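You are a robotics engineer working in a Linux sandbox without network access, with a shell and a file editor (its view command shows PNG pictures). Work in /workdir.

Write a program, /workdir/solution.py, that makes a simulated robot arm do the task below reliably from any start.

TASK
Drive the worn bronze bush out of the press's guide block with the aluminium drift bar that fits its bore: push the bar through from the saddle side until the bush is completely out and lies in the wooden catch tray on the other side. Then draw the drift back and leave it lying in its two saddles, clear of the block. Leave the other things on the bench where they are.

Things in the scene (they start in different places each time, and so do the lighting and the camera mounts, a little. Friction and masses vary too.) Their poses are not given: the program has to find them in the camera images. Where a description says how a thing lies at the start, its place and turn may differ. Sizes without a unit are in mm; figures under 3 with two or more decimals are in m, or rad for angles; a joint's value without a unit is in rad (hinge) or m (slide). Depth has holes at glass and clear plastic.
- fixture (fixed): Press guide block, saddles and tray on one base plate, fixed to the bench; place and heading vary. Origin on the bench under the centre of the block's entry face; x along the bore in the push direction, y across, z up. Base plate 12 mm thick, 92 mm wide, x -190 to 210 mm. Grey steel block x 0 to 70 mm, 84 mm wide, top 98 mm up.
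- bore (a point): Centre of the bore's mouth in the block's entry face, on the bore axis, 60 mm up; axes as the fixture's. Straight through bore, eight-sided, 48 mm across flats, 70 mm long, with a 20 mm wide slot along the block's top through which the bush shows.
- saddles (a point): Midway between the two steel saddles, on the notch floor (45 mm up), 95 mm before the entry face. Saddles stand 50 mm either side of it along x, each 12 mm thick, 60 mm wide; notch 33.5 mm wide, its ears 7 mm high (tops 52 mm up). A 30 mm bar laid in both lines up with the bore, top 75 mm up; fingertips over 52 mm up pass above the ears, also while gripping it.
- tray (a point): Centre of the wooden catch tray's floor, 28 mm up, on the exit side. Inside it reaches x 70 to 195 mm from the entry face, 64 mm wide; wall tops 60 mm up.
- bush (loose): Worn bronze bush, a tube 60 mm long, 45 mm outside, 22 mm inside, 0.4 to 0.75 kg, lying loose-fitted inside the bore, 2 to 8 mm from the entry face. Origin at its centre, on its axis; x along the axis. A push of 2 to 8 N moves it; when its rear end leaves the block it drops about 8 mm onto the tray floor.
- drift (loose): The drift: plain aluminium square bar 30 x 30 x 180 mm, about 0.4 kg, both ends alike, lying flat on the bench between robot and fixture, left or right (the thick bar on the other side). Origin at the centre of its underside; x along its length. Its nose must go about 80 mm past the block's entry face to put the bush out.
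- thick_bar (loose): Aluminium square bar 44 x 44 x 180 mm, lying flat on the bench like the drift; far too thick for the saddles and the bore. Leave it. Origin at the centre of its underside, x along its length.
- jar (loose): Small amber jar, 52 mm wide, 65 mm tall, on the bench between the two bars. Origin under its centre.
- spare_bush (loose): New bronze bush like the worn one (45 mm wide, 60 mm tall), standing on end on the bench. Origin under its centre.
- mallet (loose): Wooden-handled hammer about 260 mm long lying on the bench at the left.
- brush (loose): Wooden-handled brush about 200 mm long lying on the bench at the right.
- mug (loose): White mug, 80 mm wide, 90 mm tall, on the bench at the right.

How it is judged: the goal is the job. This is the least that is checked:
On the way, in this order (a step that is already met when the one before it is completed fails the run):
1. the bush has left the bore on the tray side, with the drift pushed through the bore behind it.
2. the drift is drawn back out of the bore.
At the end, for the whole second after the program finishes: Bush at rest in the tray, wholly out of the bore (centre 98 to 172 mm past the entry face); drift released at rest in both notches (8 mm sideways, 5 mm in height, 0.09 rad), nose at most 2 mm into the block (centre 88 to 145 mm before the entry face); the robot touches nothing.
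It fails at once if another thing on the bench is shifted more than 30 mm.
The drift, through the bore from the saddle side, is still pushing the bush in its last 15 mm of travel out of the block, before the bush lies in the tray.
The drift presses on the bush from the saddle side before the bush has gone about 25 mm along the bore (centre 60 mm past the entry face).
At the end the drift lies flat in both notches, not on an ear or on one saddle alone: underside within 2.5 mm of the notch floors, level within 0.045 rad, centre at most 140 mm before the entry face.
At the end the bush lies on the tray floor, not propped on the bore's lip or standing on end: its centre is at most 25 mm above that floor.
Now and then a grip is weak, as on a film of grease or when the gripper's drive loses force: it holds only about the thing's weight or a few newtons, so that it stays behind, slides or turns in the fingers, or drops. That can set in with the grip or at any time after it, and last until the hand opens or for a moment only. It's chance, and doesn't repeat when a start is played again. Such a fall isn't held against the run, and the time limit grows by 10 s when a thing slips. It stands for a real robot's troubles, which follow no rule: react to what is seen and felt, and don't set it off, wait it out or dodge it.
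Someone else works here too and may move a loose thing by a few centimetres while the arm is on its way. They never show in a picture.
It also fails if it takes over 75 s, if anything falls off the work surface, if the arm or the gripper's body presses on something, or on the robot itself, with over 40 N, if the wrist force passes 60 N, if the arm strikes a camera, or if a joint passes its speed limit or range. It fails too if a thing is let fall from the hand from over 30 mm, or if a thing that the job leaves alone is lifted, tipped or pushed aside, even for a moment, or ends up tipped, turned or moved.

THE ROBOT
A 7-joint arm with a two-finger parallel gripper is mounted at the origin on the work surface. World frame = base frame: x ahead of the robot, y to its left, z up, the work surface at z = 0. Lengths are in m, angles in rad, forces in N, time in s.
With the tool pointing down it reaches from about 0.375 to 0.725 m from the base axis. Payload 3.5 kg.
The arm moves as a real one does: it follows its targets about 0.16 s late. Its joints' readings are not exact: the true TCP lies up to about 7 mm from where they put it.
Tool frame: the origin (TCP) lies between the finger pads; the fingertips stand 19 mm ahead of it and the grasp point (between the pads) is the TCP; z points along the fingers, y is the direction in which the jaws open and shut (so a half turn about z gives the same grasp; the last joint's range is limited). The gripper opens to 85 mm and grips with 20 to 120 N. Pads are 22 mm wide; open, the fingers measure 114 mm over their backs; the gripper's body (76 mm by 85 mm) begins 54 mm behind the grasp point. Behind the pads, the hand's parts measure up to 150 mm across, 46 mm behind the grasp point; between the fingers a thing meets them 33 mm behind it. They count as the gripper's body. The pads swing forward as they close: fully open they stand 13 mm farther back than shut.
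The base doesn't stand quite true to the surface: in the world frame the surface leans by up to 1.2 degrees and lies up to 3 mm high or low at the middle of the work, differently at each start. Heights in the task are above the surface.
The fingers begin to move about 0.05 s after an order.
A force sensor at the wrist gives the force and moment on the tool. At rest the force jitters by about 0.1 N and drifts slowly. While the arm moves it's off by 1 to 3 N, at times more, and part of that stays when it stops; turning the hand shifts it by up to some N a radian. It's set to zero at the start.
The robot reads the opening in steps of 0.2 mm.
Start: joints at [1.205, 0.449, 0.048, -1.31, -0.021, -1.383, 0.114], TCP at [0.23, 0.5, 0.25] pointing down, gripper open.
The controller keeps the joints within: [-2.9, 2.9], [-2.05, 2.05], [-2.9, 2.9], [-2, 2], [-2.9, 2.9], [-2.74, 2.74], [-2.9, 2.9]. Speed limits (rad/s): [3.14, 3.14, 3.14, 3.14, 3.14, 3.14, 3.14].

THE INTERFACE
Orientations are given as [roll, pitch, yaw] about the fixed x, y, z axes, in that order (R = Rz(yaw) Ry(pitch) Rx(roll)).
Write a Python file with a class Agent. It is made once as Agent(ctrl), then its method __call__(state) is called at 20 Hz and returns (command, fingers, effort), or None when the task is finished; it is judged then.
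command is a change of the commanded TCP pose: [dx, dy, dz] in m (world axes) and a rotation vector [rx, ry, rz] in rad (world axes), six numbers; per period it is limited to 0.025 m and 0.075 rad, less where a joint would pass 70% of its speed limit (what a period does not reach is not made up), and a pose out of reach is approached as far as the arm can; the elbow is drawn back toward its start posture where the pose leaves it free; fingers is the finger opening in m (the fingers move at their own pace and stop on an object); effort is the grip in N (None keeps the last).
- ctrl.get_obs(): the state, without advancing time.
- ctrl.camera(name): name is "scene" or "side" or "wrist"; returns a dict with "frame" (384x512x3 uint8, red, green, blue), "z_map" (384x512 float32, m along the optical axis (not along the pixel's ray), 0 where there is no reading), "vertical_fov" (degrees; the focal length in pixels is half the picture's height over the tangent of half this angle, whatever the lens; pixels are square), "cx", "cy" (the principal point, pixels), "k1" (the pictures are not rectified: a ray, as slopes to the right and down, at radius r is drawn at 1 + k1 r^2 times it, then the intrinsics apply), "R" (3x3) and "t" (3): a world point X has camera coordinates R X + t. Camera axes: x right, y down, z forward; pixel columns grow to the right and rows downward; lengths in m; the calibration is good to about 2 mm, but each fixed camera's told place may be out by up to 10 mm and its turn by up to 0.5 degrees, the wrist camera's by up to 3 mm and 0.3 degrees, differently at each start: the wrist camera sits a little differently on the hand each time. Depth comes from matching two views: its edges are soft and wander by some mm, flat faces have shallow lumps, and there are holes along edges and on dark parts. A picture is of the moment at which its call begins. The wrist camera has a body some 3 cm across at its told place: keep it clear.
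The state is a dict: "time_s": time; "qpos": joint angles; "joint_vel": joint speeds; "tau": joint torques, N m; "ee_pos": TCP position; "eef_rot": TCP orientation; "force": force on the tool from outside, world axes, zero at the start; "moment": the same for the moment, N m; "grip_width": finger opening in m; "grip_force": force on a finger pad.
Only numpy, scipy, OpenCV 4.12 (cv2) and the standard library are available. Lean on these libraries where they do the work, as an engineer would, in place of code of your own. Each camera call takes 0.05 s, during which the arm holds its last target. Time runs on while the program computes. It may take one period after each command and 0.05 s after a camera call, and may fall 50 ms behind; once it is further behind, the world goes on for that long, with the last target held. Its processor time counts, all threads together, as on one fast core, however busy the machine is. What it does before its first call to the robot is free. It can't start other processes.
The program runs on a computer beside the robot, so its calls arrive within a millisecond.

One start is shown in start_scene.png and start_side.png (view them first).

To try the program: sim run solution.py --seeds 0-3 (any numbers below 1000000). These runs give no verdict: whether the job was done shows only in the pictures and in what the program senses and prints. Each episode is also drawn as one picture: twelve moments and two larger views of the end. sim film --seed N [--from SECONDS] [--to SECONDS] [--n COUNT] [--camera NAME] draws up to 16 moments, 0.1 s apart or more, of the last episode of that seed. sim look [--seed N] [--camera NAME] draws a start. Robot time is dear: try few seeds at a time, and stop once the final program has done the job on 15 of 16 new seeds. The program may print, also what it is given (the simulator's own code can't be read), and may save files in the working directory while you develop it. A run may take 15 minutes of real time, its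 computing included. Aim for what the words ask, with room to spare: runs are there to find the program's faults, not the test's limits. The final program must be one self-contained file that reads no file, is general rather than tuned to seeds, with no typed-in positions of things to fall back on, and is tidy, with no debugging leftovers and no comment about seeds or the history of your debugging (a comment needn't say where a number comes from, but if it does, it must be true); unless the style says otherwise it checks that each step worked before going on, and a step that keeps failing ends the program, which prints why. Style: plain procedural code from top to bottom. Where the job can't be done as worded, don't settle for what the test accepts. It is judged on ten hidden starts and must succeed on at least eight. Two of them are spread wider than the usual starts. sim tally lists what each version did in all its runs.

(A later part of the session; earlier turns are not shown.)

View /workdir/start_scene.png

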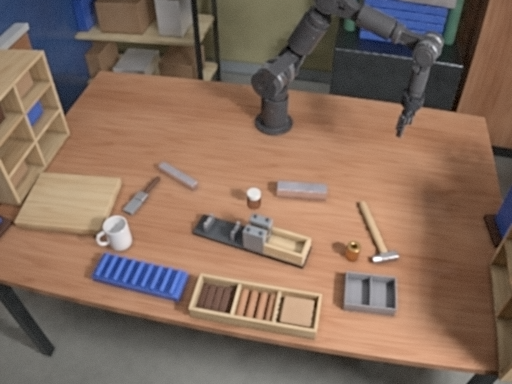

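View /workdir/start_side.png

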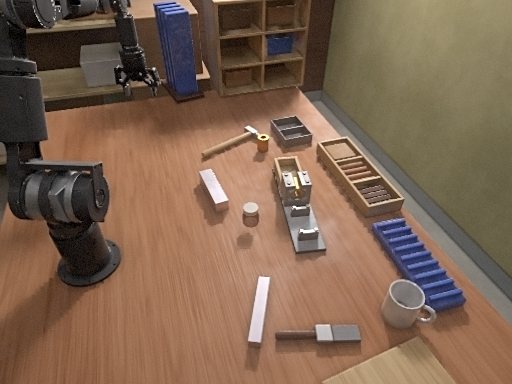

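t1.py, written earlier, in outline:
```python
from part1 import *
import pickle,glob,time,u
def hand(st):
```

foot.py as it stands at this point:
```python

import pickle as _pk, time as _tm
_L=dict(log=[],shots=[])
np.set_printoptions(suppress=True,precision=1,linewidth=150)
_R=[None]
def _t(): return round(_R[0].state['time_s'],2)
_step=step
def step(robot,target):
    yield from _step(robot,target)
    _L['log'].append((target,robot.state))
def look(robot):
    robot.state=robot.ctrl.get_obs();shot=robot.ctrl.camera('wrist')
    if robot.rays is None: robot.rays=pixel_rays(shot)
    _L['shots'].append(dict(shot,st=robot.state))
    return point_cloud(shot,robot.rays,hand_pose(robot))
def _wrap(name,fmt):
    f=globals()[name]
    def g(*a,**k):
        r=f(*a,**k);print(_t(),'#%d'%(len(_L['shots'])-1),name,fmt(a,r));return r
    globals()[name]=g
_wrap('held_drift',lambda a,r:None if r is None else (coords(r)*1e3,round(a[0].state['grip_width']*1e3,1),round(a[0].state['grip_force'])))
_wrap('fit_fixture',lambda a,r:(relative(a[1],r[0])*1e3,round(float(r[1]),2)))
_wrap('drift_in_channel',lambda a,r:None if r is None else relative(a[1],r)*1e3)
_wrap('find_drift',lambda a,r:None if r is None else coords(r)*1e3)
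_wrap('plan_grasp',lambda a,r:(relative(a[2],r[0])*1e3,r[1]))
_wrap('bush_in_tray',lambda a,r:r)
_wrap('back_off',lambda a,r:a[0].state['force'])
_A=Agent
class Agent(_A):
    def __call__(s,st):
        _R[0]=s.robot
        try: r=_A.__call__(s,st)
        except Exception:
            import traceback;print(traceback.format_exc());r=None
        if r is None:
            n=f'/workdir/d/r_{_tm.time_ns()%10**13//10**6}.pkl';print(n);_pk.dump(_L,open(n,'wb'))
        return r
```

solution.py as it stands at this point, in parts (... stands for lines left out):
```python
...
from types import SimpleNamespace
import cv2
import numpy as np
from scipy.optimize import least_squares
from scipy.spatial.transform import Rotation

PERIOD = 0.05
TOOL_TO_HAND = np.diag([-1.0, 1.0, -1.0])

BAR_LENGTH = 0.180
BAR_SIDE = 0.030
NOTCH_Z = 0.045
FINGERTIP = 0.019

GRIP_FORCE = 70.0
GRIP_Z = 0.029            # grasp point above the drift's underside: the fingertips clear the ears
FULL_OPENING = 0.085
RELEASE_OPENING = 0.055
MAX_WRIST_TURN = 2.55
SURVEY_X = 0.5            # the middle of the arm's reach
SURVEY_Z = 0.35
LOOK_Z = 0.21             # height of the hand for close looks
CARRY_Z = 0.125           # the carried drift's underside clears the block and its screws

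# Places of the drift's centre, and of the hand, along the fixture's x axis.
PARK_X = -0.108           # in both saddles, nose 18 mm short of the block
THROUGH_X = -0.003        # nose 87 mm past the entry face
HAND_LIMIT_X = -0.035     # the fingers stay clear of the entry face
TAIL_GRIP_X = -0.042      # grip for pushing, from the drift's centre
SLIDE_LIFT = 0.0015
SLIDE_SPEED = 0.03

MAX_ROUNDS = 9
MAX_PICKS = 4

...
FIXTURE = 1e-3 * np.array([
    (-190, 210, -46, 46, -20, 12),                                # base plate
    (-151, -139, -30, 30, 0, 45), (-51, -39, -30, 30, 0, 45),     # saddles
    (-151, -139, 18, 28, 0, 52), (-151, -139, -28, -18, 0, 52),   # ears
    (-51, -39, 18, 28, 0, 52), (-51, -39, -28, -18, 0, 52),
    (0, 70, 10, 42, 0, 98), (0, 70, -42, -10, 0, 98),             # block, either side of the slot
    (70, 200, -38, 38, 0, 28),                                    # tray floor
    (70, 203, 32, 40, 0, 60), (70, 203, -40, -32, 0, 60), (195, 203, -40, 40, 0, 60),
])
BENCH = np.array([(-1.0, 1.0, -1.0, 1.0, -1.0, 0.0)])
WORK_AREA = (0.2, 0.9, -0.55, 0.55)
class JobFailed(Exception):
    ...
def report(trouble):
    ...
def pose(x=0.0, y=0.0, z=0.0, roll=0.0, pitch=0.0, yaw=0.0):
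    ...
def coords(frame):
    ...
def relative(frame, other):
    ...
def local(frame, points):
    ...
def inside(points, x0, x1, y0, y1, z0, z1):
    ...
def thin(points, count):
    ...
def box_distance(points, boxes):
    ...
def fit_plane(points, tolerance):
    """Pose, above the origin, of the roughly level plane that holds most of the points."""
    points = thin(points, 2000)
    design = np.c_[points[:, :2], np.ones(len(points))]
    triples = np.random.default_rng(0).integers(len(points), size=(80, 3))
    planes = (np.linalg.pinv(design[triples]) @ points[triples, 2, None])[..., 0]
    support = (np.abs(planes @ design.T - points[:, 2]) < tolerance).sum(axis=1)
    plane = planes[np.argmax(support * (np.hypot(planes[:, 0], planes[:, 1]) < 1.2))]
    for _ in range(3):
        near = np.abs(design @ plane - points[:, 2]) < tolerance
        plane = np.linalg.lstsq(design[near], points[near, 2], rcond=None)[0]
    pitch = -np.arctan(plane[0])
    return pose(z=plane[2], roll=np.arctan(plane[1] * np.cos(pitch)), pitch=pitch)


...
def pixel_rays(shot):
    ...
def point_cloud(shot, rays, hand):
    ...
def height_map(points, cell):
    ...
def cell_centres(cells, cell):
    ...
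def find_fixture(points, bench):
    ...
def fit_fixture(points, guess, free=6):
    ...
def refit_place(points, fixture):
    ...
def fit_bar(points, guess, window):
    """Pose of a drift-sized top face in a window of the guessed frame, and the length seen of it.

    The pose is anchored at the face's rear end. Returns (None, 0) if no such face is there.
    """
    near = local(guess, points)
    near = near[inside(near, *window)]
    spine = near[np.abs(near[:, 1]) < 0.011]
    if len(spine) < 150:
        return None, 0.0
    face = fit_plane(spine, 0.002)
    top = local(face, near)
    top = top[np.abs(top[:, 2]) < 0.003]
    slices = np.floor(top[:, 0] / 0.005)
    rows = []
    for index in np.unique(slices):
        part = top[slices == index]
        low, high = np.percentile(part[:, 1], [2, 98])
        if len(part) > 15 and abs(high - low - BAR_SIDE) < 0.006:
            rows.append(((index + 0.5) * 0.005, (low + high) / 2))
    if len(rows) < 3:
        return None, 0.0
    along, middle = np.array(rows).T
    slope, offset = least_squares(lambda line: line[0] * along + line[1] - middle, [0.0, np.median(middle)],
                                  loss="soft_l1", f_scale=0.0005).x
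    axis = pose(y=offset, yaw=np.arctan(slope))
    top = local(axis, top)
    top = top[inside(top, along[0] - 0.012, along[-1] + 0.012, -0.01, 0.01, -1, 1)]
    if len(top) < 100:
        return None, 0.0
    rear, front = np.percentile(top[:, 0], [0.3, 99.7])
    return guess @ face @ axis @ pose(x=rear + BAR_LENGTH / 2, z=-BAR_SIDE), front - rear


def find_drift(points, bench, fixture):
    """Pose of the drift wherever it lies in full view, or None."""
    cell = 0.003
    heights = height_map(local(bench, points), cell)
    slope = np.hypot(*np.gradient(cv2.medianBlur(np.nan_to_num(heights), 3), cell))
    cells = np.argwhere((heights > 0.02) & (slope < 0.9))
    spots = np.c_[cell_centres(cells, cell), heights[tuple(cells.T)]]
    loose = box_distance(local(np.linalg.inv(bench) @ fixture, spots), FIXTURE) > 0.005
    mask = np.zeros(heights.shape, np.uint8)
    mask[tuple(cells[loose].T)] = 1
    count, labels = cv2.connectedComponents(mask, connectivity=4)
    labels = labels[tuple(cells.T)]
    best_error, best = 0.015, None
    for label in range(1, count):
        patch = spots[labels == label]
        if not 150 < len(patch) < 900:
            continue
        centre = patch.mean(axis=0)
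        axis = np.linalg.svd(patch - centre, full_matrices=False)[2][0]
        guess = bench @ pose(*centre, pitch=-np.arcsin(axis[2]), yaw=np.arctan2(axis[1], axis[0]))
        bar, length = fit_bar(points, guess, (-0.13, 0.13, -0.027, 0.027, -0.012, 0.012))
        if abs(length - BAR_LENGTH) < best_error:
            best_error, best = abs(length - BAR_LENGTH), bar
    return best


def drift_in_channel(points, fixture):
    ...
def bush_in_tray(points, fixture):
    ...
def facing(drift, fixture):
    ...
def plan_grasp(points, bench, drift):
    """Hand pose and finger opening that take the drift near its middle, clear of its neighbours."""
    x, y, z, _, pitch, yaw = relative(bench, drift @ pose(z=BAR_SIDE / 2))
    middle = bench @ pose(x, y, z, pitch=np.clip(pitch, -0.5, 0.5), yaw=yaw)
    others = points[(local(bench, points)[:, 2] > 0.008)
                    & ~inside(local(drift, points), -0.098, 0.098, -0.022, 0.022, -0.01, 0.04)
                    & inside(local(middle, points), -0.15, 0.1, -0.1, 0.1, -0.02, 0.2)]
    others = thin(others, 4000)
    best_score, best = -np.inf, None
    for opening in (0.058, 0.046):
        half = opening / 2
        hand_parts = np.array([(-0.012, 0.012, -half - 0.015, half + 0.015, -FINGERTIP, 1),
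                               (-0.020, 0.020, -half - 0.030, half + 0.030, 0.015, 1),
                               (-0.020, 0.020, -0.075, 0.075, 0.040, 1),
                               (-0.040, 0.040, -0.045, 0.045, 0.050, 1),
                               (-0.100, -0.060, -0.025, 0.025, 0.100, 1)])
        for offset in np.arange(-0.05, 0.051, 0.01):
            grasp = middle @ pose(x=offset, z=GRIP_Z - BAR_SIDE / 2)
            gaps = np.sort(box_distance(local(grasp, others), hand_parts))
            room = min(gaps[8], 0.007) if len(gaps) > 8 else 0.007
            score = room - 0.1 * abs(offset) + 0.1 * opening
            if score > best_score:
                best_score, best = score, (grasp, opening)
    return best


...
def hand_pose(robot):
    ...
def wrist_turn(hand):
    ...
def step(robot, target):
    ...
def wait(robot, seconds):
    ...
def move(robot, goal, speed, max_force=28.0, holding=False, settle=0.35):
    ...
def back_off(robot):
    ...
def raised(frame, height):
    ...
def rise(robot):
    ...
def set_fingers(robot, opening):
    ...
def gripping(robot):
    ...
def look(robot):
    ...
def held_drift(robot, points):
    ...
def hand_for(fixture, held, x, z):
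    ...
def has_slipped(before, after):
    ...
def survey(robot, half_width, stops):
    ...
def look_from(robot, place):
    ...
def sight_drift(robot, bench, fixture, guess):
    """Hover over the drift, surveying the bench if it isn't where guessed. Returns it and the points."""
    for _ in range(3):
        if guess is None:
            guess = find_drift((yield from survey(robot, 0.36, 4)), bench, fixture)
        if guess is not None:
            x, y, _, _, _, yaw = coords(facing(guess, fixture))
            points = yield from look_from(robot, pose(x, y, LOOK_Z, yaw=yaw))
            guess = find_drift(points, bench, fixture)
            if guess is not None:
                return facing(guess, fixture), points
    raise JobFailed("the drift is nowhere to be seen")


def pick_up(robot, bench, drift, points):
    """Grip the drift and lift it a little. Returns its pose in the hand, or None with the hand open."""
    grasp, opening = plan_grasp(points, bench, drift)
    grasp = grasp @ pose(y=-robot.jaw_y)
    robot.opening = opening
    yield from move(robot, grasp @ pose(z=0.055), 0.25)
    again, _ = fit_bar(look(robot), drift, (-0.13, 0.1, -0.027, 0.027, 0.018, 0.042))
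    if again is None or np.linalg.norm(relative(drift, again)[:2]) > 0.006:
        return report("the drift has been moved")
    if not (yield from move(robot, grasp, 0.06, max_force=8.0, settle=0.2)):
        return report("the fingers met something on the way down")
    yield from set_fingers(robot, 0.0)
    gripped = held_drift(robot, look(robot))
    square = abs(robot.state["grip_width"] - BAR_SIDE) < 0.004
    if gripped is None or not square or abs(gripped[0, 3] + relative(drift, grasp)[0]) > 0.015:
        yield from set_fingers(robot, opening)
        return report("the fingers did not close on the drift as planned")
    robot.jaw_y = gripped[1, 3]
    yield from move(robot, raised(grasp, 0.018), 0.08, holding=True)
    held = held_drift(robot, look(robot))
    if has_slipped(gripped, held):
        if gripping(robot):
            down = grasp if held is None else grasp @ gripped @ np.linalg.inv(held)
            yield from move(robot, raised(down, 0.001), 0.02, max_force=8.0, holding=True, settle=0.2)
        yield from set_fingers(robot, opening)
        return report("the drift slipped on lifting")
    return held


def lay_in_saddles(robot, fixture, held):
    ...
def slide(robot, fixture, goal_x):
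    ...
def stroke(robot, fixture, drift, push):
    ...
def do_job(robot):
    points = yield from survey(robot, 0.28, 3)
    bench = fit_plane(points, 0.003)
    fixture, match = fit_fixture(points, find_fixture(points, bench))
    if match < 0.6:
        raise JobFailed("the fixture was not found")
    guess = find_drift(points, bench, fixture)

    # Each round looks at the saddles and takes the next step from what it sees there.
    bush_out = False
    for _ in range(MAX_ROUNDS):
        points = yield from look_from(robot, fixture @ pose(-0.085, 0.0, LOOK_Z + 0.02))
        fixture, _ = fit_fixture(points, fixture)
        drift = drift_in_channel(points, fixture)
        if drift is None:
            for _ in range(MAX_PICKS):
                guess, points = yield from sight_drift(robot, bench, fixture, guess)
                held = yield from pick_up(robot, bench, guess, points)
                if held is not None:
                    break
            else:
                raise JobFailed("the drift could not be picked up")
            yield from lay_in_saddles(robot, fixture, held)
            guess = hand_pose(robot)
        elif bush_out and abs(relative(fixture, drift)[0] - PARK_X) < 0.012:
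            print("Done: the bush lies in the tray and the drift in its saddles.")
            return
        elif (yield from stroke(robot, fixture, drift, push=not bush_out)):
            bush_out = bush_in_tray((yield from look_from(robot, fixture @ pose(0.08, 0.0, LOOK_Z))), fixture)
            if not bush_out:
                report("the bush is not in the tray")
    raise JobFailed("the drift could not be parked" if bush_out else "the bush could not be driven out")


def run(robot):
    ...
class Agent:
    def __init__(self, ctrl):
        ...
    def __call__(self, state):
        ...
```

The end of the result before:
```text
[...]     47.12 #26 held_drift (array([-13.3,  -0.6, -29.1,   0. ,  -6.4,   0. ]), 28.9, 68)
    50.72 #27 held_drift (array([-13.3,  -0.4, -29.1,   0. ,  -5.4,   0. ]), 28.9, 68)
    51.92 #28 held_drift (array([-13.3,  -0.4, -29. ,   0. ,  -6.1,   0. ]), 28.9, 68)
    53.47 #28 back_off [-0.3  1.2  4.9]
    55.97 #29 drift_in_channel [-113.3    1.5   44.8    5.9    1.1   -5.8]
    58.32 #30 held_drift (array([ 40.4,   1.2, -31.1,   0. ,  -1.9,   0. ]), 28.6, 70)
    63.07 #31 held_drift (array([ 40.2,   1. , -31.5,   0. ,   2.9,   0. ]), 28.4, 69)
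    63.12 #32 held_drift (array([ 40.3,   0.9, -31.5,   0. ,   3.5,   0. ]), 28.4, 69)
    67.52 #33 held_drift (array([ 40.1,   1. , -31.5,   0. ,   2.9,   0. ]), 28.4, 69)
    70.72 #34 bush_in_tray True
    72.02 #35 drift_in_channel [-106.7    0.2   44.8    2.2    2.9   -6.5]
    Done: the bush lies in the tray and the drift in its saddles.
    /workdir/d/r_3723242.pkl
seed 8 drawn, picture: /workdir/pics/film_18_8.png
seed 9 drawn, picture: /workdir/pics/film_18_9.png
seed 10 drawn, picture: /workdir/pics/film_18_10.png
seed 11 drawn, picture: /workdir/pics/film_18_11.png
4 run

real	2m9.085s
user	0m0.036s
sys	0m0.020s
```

```bash
cd /workdir; cat > t3.py <<'E'
import sys,pickle,u
from solution import *
import solution as S_
np.set_printoptions(suppress=True,precision=1,linewidth=170)
def load(n):
    L=pickle.load(open(f'd/r_{n}.pkl','rb'));S=L['shots'];rays=pixel_rays(S[0])
    H=[hand_pose(SimpleNamespace(state=s['st'])) for s in S];P=[point_cloud(s,rays,h) for s,h in zip(S,H)]
    A=np.vstack(P[:3]);b=fit_plane(A,.003);F,_=fit_fixture(A,find_fixture(A,b));return S,H,P,A,b,F
if __name__=='__main__':
    fb=S_.fit_bar
    def f(p,g,w):
        r=fb(p,g,w);print('  ',coords(g)*1e3,None if r[0] is None else coords(r[0])*1e3,r[1]);return r
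    S_.fit_bar=f
    S,H,P,A,b,F=load(3693938);find_drift(A,b,F)
    ims=[S[i]['frame'][...,::-1] for i in(0,2,14)]
    hm=cv2.resize(u.col(height_map(local(b,A),.003)),(1536,900),interpolation=0)
    S,H,P,A,b,F=load(3723242);print();find_drift(P[9],b,F)
    cv2.imwrite('m.png',np.vstack([np.hstack(ims),np.hstack([S[i]['frame'][...,::-1] for i in(9,14,16)]),hm]))
E
python3 t3.py
```

View /workdir/m.png

```text
   [  346.5   255.6    35.3   -15.     -9.4 -1509.4] [  346.4   252.5     4.2    -9.8    -9.4 -1505.7] 0.17553542933082678
   [  430.8  -177.1    50.9   -16.     -1.5 -1356.5] [  431.7  -180.5    19.8    -8.6    -6.2 -1346.8] 0.17716764507774246
   [  430.8    -3.2    70.2   -14.8   -20.1 -1546.7] [  434.3   -71.9    39.7   -12.4    -9.2 -1517.7] 0.043402002592186684
   [523.9 447.7  25.2   6.9  17.9 944.6] None 0.0
   [ 854.1  195.6   40.1   12.9   54.8 1399.8] [ 855.1  312.1    1.9  194.8   36.3 1618.3] 0.04265237805991119
   [  874.2   -38.8    25.8   -14.4   -32.4 -1591.8] [  865.6  -118.7    -4.5    -1.5   -20.4 -1768.6] 0.03485688644096507

   [  325.7   139.5    43.4    -0.7    -4.  -1042.4] [  358.9    77.     12.8     6.4    -7.4 -1104.2] 0.05843020605246303
   [536.1  -5.   41.2  -7.4  73.6 581. ] [554.    9.9   8.3  93.7  72.3 582.8] 0.12932302085286956
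```

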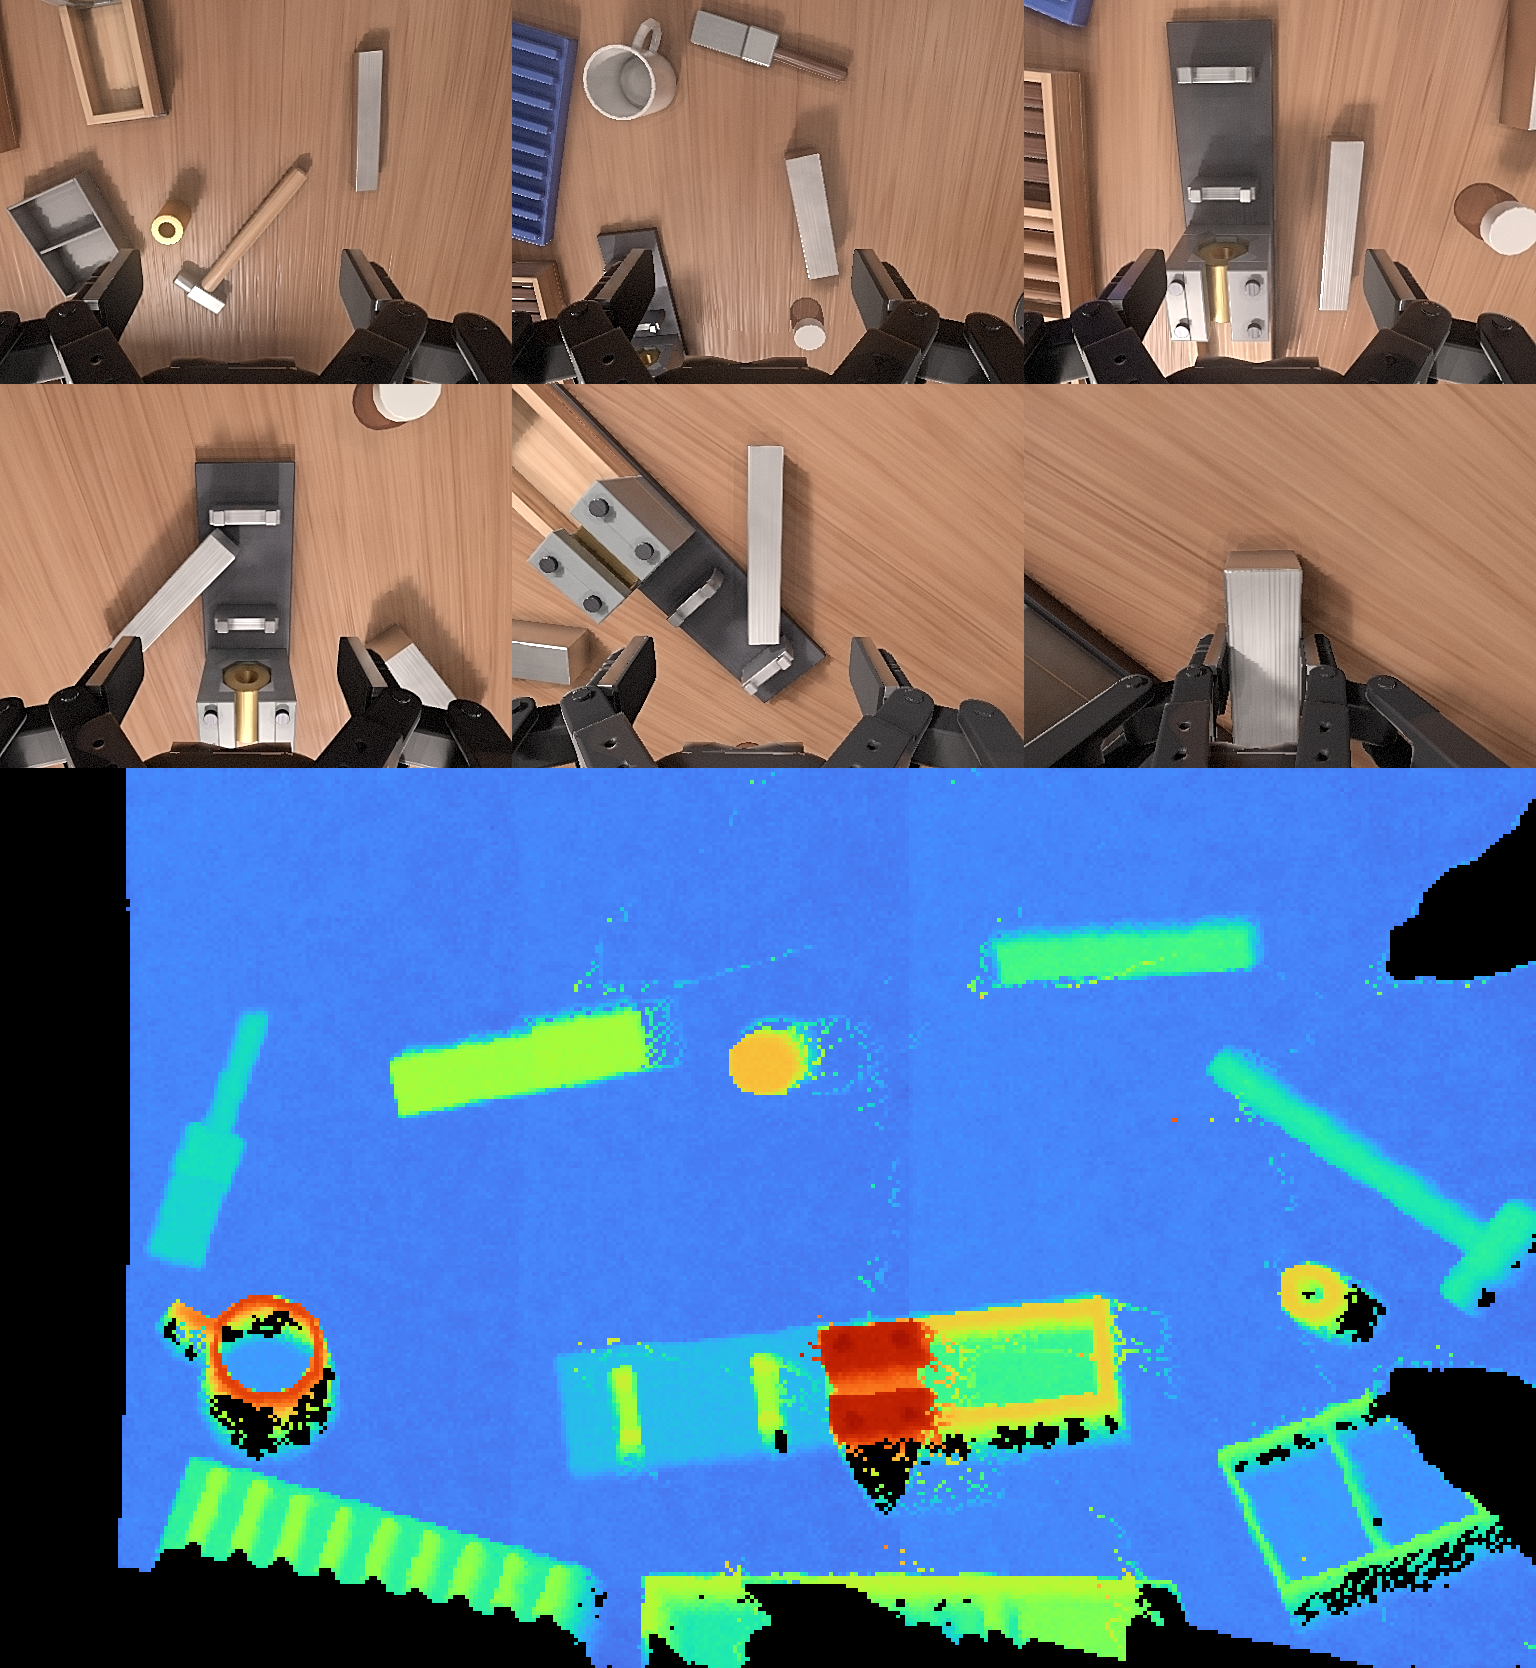

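```bash
cd /workdir; python3 - <<'E'
s=open('solution.py').read()
def rep(a,b):
    global s
    assert s.count(a)>=1,a
    s=s.replace(a,b)
rep('''        if len(part) > 15 and abs(high - low - BAR_SIDE) < 0.006:
            rows.append(((index + 0.5) * 0.005, (low + high) / 2))
    if len(rows) < 3:
        return None, 0.0
    along, middle = np.array(rows).T
''','''        if len(part) > 15:
            rows.append(((index + 0.5) * 0.005, (low + high) / 2, high - low))
    rows = np.array(rows).reshape(-1, 3)
    fitting = np.abs(rows[:, 2] - BAR_SIDE) < 0.006
    if fitting.sum() < max(3, 0.6 * len(rows)):
        return None, 0.0
    along, middle, _ = rows[fitting].T
''')
rep('''    """Pose of the drift wherever it lies in full view, or None."""''','''    """The drift wherever it lies: the pose of the middle of what is seen, or None, and whether that is all of it."""''')
rep("best_error, best = 0.015, None","best_error, best = BAR_LENGTH / 2, None")
rep('''        if abs(length - BAR_LENGTH) < best_error:
            best_error, best = abs(length - BAR_LENGTH), bar
    return best
''','''        if abs(length - BAR_LENGTH) < best_error and length < BAR_LENGTH + 0.015:
            best_error, best = abs(length - BAR_LENGTH), bar @ pose(x=(length - BAR_LENGTH) / 2)
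    return best, best_error < 0.015
''')
a=s.index('    for _ in range(3):\n        if guess is None');b=s.index('    raise JobFailed("the drift is nowhere')
s=s[:a]+'''    for attempt in range(4):
        if guess is None or attempt == 2:
            guess, _ = find_drift((yield from survey(robot, 0.36, 4)), bench, fixture)
        if guess is not None:
            x, y, _, _, _, yaw = coords(facing(guess, fixture))
            points = yield from look_from(robot, pose(x, y, LOOK_Z, yaw=yaw))
            guess, whole = find_drift(points, bench, fixture)
            if whole:
                return facing(guess, fixture), points
'''+s[b:]
rep("    guess = find_drift(points, bench, fixture)\n\n","    guess, _ = find_drift(points, bench, fixture)\n\n")
rep('''    x, y, z, _, pitch, yaw = relative(bench, drift @ pose(z=BAR_SIDE / 2))
    middle = bench @ pose(x, y, z, pitch=np.clip(pitch, -0.5, 0.5), yaw=yaw)''','''    x, y, z, roll, pitch, yaw = relative(bench, drift @ pose(z=BAR_SIDE / 2))
    middle = bench @ pose(x, y, z, *np.clip([roll, pitch], -0.5, 0.5), yaw)''')
rep("np.arange(-0.05, 0.051, 0.01)","np.linspace(-0.04, 0.04, 9)")
rep("min(gaps[8], 0.007) if len(gaps) > 8 else 0.007","min(gaps[8], 0.006) if len(gaps) > 8 else 0.006")
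rep("TAIL_GRIP_X = -0.042","TAIL_GRIP_X = -0.040")
rep("[:2]) > 0.006:\n        return report(\"the drift has","[:2]) > 0.007:\n        return report(\"the drift has")
open('solution.py','w').write(s)
f=open('foot.py').read().replace("_wrap('find_drift',lambda a,r:None if r is None else coords(r)*1e3)","_wrap('find_drift',lambda a,r:None if r[0] is None else (coords(r[0])*1e3,bool(r[1])))")
open('foot.py','w').write(f)
E
cat > t4.py <<'E'
from t3 import *
import glob
for f in sorted(glob.glob('d/r_*')):
    n=f[4:-4];S,H,P,A,b,F=load(n)
    d,w=find_drift(A,b,F);o=[]
    for s,h,p in zip(S,H,P):
        r=SimpleNamespace(state=s['st'])
        if gripping(r): k=held_drift(r,p);o.append('N' if k is None else 'h')
        else:
            e,ww=find_drift(p,b,F);o.append('-' if e is None else 'W' if ww else 'p')
            if e is not None and not(abs(relative(b,e)[2])<.003 or abs(relative(b,e)[2]-.045)<.003):o.append('(%.0f)'%(relative(b,e)[2]*1e3))
    print(n,relative(b,d)*1e3,w,coords(F)[[0,1,5]]*1e3,''.join(o))
E
python3 t4.py
```

```text
3289467 [516.8  93.5   0.   -9.   -2.5 847.4] True [ 590.  -109.2 1334.1] pW--WWhhhhWhhhh-W
3296163 [  471.5  -127.8    -0.1    -8.7    -0.9 -1029.8] True [ 552.5  115.1 1780.4] -pWpWWhhhhWhhhh-W
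3415970 [ 410.6  259.4   -0.1   10.3   -1.  1208.5] True [ 576.9  -13.7 1466.7] Wp--WWhhhhWhhhh-W
3417617 [  414.9  -218.3    -0.2    -3.6    -2.5 -1306.5] True [ 653.3   71.5 1367.3] --W-WWhhhh-hhhh-W
3418047 [ 431.8  212.8   -0.1    3.1    1.3 1474.7] True [ 631.8   40.2 1371.5] WW--WWhhhhWhhhh-W
3424653 [  495.4   237.9    -0.1    -7.6     0.1 -1465.7] True [ 628.9 -104.1 1605.1] WW--WWhhhhWhhhh-W
3491378 [  435.5   136.1    -0.2    -1.5     2.4 -1413. ] True [ 560.3 -118.9 1505.8] pp--WWhhhhWhhhh-W
3508977 [  464.3  -158.9    -0.      1.2    -6.  -1483.5] True [ 602.4   -6.2 1436.6] -pWpWWhhWWhhhhWhhhh-W
3681470 [  423.7  -218.     -0.2   -11.6    -1.5 -1461.7] True [ 637.3   24.2 1399.4] --W-WWhhWWWhhhh-hhhh-W
3693938 [  346.3   254.7     0.6     5.3    -2.  -1505.9] True [ 681.6   43.9 1702.1] W------ppWWhhpWphhhh-hhhh-W
3702674 [ 453.4  201.3   -0.    -0.7    1.5 1531.2] True [ 630.1   92.7 1708.1] WW-WWWWWhhWWhhWW(50)W(50)hhhhWhhhh-W
3723242 [ 397.9 -218.4   -0.     7.2    2.6 1115.1] True [ 490.4   81.7 1334.2] --W-WWhhW(8)p(10)p(11)W(8)W(8)-W(8)p(8)NW(9)p(8)NW(9)p(8)NW(9)-hhhh-hhhh-W
```

```bash
cd /workdir; cat > t5.py <<'E'
from t3 import *
import inspect
src=inspect.getsource(S_.fit_bar).replace("    if fitting.sum()","    print('   widths',(rows[:,2]*1e3).round())\n    if fitting.sum()")
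exec(src,S_.__dict__)
src=inspect.getsource(S_.find_drift).replace("        if not 150","        if len(patch)>50:print(len(patch),patch.mean(0)*1e3)\n        if not 150")
exec(src,S_.__dict__)
for n,i in((3417617,10),(3681470,15),(3491378,0)):
    S,H,P,A,b,F=load(n);print(n,S_.find_drift(P[i] if i else A,b,F)[1])
E
python3 t5.py
```

```text
406 [438.8 143.9  44. ]
   widths [ 5.  9. 13. 15. 18. 27. 38. 41. 41. 42. 42. 40. 40. 40. 41. 40. 40. 41. 39. 40. 41. 42. 37.]
149 [462.4 -26.2  65.2]
459 [631.9 -35.1  75.2]
   widths [25. 25. 24. 23. 25. 24. 24. 25. 24. 25. 26. 26. 25. 26. 25. 25. 26. 27. 27. 27. 26. 25. 26. 25. 25. 25. 25. 25. 25. 25. 24. 24. 25. 26. 27. 28. 53. 33.]
52 [660.9 104.3  79.9]
260 [854.   19.   42.3]
   widths [17. 17. 14. 15. 18. 15. 15. 17. 17. 14. 16. 13. 14. 15. 15. 16. 12. 14. 15. 15. 17. 16. 15. 18. 32. 53. 56. 36. 42. 42. 40. 33. 32. 22.]
477 [875.9 -15.1  27.1]
   widths [18. 19. 20. 22. 27. 29. 29. 31. 34. 36. 38. 40. 42. 45. 45. 44. 43. 45. 46. 47. 46. 48. 49. 43. 45. 51. 49. 30. 15. 40. 50. 39. 33. 25.]
55 [879.4  82.8  31.1]
3417617 False
154 [444.2 -29.5  65.3]
   widths [17. 24. 34. 39. 41. 40. 38. 36. 29. 19.]
473 [619.6 -83.6  75.4]
   widths [24. 24. 25. 25. 25. 25. 25. 26. 26. 26. 27. 27. 25. 25. 25. 25. 25. 26. 26. 27. 26. 26. 27. 26. 26. 26. 26. 26. 27. 26. 26. 25. 25. 24. 25. 25. 54. 36.]
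55 [643.4  57.3  79.5]
64 [ 812.2 -176.    28.9]
68 [ 818.4 -145.9   28.7]
161 [849.6  -5.7  47.1]
   widths [25. 26. 11.  9.  9. 10.  8. 10. 10. 10. 11. 11. 12. 12. 11.  9. 11. 10. 12. 13. 13. 11. 10. 14. 27. 39. 38. 15.]
466 [878.3 -15.5  26.7]
   widths [ 9. 30. 20. 22. 24. 27. 30. 31. 33. 34. 38. 41. 41. 41. 40. 43. 42. 42. 42. 43. 44. 42. 44. 43. 43. 20.]
3681470 False
57 [ 381.2 -386.    20.8]
158 [424.5 -30.6  65.8]
   widths [15. 27. 33. 39. 41. 41. 39. 36. 28. 16.]
499 [435.3 137.6  31.1]
   widths [25. 27. 27. 29. 27. 26. 25. 26. 27. 28. 29. 28. 26. 26. 26. 26. 26. 26. 27. 27. 27. 27. 27. 27. 27. 27. 26. 27. 26. 25. 26. 26. 26. 26. 27. 25.]
516 [550.8 434.1  25.8]
   widths [15. 19. 17. 16. 15. 14. 15. 16. 16. 16. 17. 18. 17. 16. 18. 17. 17. 14. 14. 16. 16. 15. 16. 15. 15. 15. 15. 14. 14. 15. 13. 13. 12. 13. 13. 14. 15. 16. 15. 15. 17. 17.
 26. 48. 33. 33. 35. 23.]
92 [ 449.3 -405.    21.1]
746 [ 446.9 -225.7   44.9]
   widths [38. 39. 40. 39. 39. 38. 38. 39. 39. 40. 41. 41. 40. 42. 40. 39. 38. 38. 39. 39. 38. 39. 39. 39. 38. 39. 39. 40. 39. 39. 40. 38. 38. 39. 39. 38.]
51 [563.4 -81.   81.2]
89 [614.5 365.4  60.8]
74 [736.2 384.5  36.6]
68 [ 808.9 -189.8   28.6]
62 [ 811.8 -158.1   28.8]
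65 [837.1 453.1  37.2]
91 [839.  -50.8  48.2]
127 [845.4 203.9  45.7]
86 [863.3 -29.1  28.9]
3491378 True
```

```bash
cd /workdir; python3 - <<'E'
s=open('solution.py').read()
def rep(a,b):
    global s
    assert s.count(a)>=1,a
    s=s.replace(a,b)
rep("np.abs(rows[:, 2] - BAR_SIDE) < 0.006","np.abs(rows[:, 2] + EDGE_LOSS - BAR_SIDE) < 0.006")
rep("FINGERTIP = 0.019\n","FINGERTIP = 0.019\nEDGE_LOSS = 0.003         # soft depth edges make a face look this much narrower\n")
rep('''        guess = bench @ pose(*centre, pitch=-np.arcsin(axis[2]), yaw=np.arctan2(axis[1], axis[0]))
        bar, length = fit_bar(points, guess, (-0.13, 0.13, -0.027, 0.027, -0.012, 0.012))''','''        along = (patch - centre) @ axis
        guess = bench @ pose(*centre, pitch=-np.arcsin(axis[2]), yaw=np.arctan2(axis[1], axis[0]))
        bar, length = fit_bar(points, guess, (along.min() - 0.012, along.max() + 0.012, -0.027, 0.027, -0.012, 0.012))''')
rep("150 < len(patch) < 900","120 < len(patch) < 900")
open('solution.py','w').write(s)
E
python3 t4.py; cat solution.py foot.py inj.py > dev_drop.py; time sim run dev_drop.py --seeds 11-14 | grep -v "fit_fixture"
```

```text
3289467 [516.8  93.4   0.   -9.   -2.5 847.7] True [ 590.  -109.2 1334.1] pW--WWhhhhWhhhh-W
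3296163 [  471.5  -127.8    -0.1    -8.7    -0.9 -1029.8] True [ 552.5  115.1 1780.4] -pWpWWhhhhWhhhh-W
3415970 [ 410.6  259.4   -0.1   10.3   -1.  1208.5] True [ 576.9  -13.7 1466.7] Wp--WWhhhhWhhhh-W
3417617 [  414.8  -218.4    -0.2    -6.4    -3.1 -1307.3] True [ 653.3   71.5 1367.3] --W-WWhhhhWhhhh-W
3418047 [ 431.8  212.8   -0.1    3.1    1.3 1475.3] True [ 631.8   40.2 1371.5] WW--WWhhhhWhhhh-W
3424653 [  495.4   237.9    -0.1    -7.6     0.1 -1465.1] True [ 628.9 -104.1 1605.1] WW--WWhhhhWhhhh-W
3491378 [  435.5   136.1    -0.2    -1.5     2.4 -1413. ] True [ 560.3 -118.9 1505.8] pW--WWhhhhWhhhh-W
3508977 [  464.3  -158.9    -0.      1.2    -6.  -1485.2] True [ 602.4   -6.2 1436.6] -pWpWWhhWWhhhhWhhhh-W
3681470 [  423.7  -218.     -0.2   -11.6    -1.5 -1461.7] True [ 637.3   24.2 1399.4] --W-WWhhWWWhhhhWhhhh-W
3693938 [  346.3   254.7     0.6     5.3    -2.  -1505.9] True [ 681.6   43.9 1702.1] W-----W(18)ppWWhhpWphhhhWhhhh-W
3702674 [ 453.4  201.3   -0.1   -3.5    1.5 1531.2] True [ 630.1   92.7 1708.1] WW-pWWWWhhWWhhW(50)W(50)W(50)hhhhWhhhh-W
3723242 [ 397.9 -218.4   -0.     7.2    2.6 1115.1] True [ 490.4   81.7 1334.2] --W-WWhhW(8)p(10)p(11)W(8)W(8)-W(8)p(8)NW(9)p(8)NW(9)p(8)NW(9)W(9)hhhhWhhhh-W
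seed 11: ran (50.98 s, 0.38 s of it while the program computed)
  peaks (forces smoothed over 0.04 s; joint_speed as a share of its limit): {'wrist_N': 18.12, 'joint_speed': 0.39}
  printed:
    6.1 #2 find_drift (array([ 397.9, -218.4,    1.4,    1.4,    7.3, 1115. ]), True)
    8.18 #3 drift_in_channel None
    9.68 #4 find_drift (array([ 398.8, -219.3,    0.5,    1.6,    2.4, 1107.7]), True)
    9.68 #4 plan_grasp (array([ 0., -0., 29.,  0.,  0.,  0.]), 0.058)
    12.73 #6 held_drift (array([  1.6,   0.7, -29. ,   0. ,  -0.3,   0. ]), 28.6, 75)
    13.53 #7 held_drift (array([  1.7,   0.8, -29.2,   0. ,   0.8,   0. ]), 28.6, 72)
    15.23 INJECT drop 0.55
    Trying again: the drift fell from the hand.
    17.28 #8 drift_in_channel None
    18.18 #9 find_drift (array([551.8, -10.2,   8.8,  70.4,  67.2, 538.1]), False)
    20.83 #10 find_drift (array([578.6,   1.2,   7.4,  42.4,  67.6, 536.5]), True)
    20.83 #10 plan_grasp (array([ 0.,  0., 29.,  0.,  0.,  0.]), 0.058)
    23.83 #12 held_drift (array([ -1.3,   0.7, -28. ,   0. ,  -0.7,   0. ]), 28.6, 73)
    24.63 #13 held_drift (array([ -1.3,   0.8, -28.1,   0. ,   0.2,   0. ]), 28.6, 72)
    28.18 #14 held_drift (array([ -1.4,   0.8, -28. ,   0. ,   0.5,   0. ]), 28.6, 72)
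    29.38 #15 held_drift (array([ -1.4,   1. , -27.9,   0. ,  -0.3,   0. ]), 28.6, 72)
    31.08 #15 back_off [-1.1  1.2  4.3]
    33.58 #16 drift_in_channel [-107.4   -0.1   44.9   -4.7    0.4    2. ]
    35.98 #17 held_drift (array([ 38.6,   1.3, -31.1,   0. ,  -0.7,   0. ]), 28.4, 73)
    40.48 #18 held_drift (array([ 38.7,   1.2, -31.4,   0. ,   3.6,   0. ]), 28.4, 70)
    40.53 #19 held_drift (array([ 38.7,   1.1, -31.4,   0. ,   3.4,   0. ]), 28.4, 70)
    44.83 #20 held_drift (array([ 38.7,   1.2, -31.4,   0. ,   3.7,   0. ]), 28.4, 70)
    48.03 #21 bush_in_tray True
    49.33 #22 drift_in_channel [-108.5   -0.5   44.8   -2.9    1.9  -14.5]
    Done: the bush lies in the tray and the drift in its saddles.
    /workdir/d/r_3922366.pkl
seed 12: ran (34.78 s, 0.33 s of it while the program computed)
  peaks (forces smoothed over 0.04 s; joint_speed as a share of its limit): {'wrist_N': 16.74, 'joint_speed': 0.32}
  printed:
    6.1 #2 find_drift (array([ 396.9, -160.1,    9.9,  -17.4,    9.6, 1471. ]), True)
    8.03 #3 drift_in_channel None
    9.43 #4 find_drift (array([ 395.8, -160.5,    8.7,  -15.4,    7.8, 1456.4]), True)
    9.43 #4 plan_grasp (array([ 0., -0., 29.,  0.,  0.,  0.]), 0.058)
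    12.43 #6 held_drift (array([  1.3,  -0.2, -30.1,   0. ,  -0.3,   0. ]), 28.4, 72)
    13.23 #7 held_drift (array([  1.2,  -0. , -30.2,   0. ,   0.3,   0. ]), 28.2, 69)
    15.33 INJECT drop 0.97
    Trying again: the drift fell from the hand.
    17.38 #8 drift_in_channel [-107.8   -1.2   44.6    4.1   -0.3    3.9]
    19.78 #9 held_drift (array([ 38.6,   0.1, -32.3,   0. ,  -1.6,   0. ]), 28.1, 74)
    24.28 #10 held_drift (array([ 38.2,   0.2, -32.8,   0. ,   6.3,   0. ]), 28.1, 72)
    24.33 #11 held_drift (array([ 38.2,   0.2, -32.8,   0. ,   6.5,   0. ]), 28.1, 72)
    28.68 #12 held_drift (array([ 38.2,   0.1, -32.8,   0. ,   7.2,   0. ]), 28.1, 72)
    31.83 #13 bush_in_tray True
    33.13 #14 drift_in_channel [-106.2   -0.2   44.5    2.8    1.4  -11.5]
    Done: the bush lies in the tray and the drift in its saddles.
    /workdir/d/r_3895234.pkl
seed 13: ran (46.65 s, 0.4 s of it while the program computed)
  peaks (forces smoothed over 0.04 s; joint_speed as a share of its limit): {'wrist_N': 22.49, 'joint_speed': 0.32}; upsets: ['drift was moved 32 mm at 8.7 s']
  printed:
    6.1 #2 find_drift (array([  457.7,   -69.2,     5.3,   -19.3,     0.7, -1527.7]), True)
    8.35 #3 drift_in_channel None
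    9.75 #4 find_drift (array([  441.4,   -96. ,     5.2,   -10.6,     2.4, -1535.4]), True)
    9.75 #4 plan_grasp (array([ 0.,  0., 29., -0.,  0.,  0.]), 0.058)
    12.75 #6 held_drift (array([  2.6,   1.8, -29.5,   0. ,   0.5,   0. ]), 28.4, 73)
    13.55 #7 held_drift (array([  2.6,   1.6, -29.6,   0. ,   0.4,   0. ]), 28.4, 70)
    15.05 INJECT drop 0.3
    Trying again: the drift fell from the hand.
    17.15 #8 drift_in_channel None
    18.1 #9 find_drift (array([491.1, -13.5,   6.3,  12. ,   9.7, 929.4]), True)
    18.1 #9 plan_grasp (array([-0.,  0., 29.,  0.,  0.,  0.]), 0.058)
    21.3 #11 held_drift (array([  3.6,   1.6, -30.4,   0. ,  -3.1,   0. ]), 28.4, 72)
    22.1 #12 held_drift (array([  3.6,   1.7, -30.5,   0. ,  -1.9,   0. ]), 28.4, 70)
    24.3 #13 held_drift (array([  3.9,   1.7, -30.6,   0. ,  -2.2,   0. ]), 28.4, 69)
    25.5 #14 held_drift (array([  3.6,   1.7, -30.6,   0. ,  -2.1,   0. ]), 28.4, 70)
    29.3 #15 drift_in_channel [-107.7   -0.2   44.7   10.1    2.1   -5.9]
    31.65 #16 held_drift (array([ 39.4,   1.7, -31.9,   0. ,  -2.5,   0. ]), 28.2, 75)
    36.15 #17 held_drift (array([ 39.1,   1.7, -32.4,   0. ,   4.1,   0. ]), 28.2, 73)
    36.2 #18 held_drift (array([ 39.1,   1.9, -32.4,   0. ,   3.6,   0. ]), 28.2, 73)
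    40.55 #19 held_drift (array([ 39.3,   1.8, -32.4,   0. ,   4.7,   0. ]), 28.2, 73)
    43.7 #20 bush_in_tray True
    45.0 #21 drift_in_channel [-106.9   -0.5   44.7    8.     1.5  -10.3]
    Done: the bush lies in the tray and the drift in its saddles.
    /workdir/d/r_3915647.pkl
seed 14: ran (34.65 s, 0.4 s of it while the program computed)
  peaks (forces smoothed over 0.04 s; joint_speed as a share of its limit): {'wrist_N': 17.69, 'joint_speed': 0.35}
  printed:
    6.1 #2 find_drift (array([ 409.6, -271.1,    5.3,    1.1,   10.2, 1415.9]), True)
    7.95 #3 drift_in_channel None
    9.5 #4 find_drift (array([ 410.1, -272.4,    5.2,   -6.3,    9.7, 1416.7]), True)
    9.5 #4 plan_grasp (array([ 0.,  0., 29., -0., -0., -0.]), 0.058)
    12.5 #6 held_drift (array([  1.5,   0.7, -28.8,   0. ,  -1. ,   0. ]), 28.4, 74)
    13.3 #7 held_drift (array([  1.5,   0.6, -29. ,   0. ,  -1.1,   0. ]), 28.4, 71)
    15.4 INJECT drop 0.8
    Trying again: the drift fell from the hand.
    17.5 #8 drift_in_channel [-103.6   -1.1   44.8    4.3    1.8    0.8]
    19.85 #9 held_drift (array([ 39.2,   0.9, -31. ,   0. ,  -3.9,   0. ]), 28.4, 74)
    24.2 #10 held_drift (array([ 39. ,   0.9, -31.3,   0. ,   1.8,   0. ]), 28.4, 72)
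    24.25 #11 held_drift (array([ 38.9,   1.1, -31.3,   0. ,   1.9,   0. ]), 28.4, 72)
    28.55 #12 held_drift (array([ 38.9,   1.1, -31.4,   0. ,   1.8,   0. ]), 28.4, 72)
    31.7 #13 bush_in_tray True
    33.0 #14 drift_in_channel [-107.6   -0.5   44.9   -6.3    2.5  -13.7]
    Done: the bush lies in the tray and the drift in its saddles.
    /workdir/d/r_3895279.pkl
seed 11 drawn, picture: /workdir/pics/film_22_11.png
seed 12 drawn, picture: /workdir/pics/film_22_12.png
seed 13 drawn, picture: /workdir/pics/film_22_13.png
seed 14 drawn, picture: /workdir/pics/film_22_14.png
4 run

real	1m29.517s
user	0m0.023s
sys	0m0.023s
```

```bash
cd /workdir; cat > t6.py <<'E'
from t3 import *
from t1 import draw,BAR
S,H,P,A,b,F=load(3693938);ims=[]
for i in (6,):
    d,w=find_drift(P[i],b,F);print(relative(b,d)*1e3)
    im=cv2.resize(S[i]['frame'][...,::-1],None,fx=2,fy=2);draw(S[i],d,BAR,im);cv2.imwrite('m.png',im)
E
python3 t6.py
```

View /workdir/m.png

```text
[ 826.4   59.6   18.5  658.7   23.8 1523. ]
```

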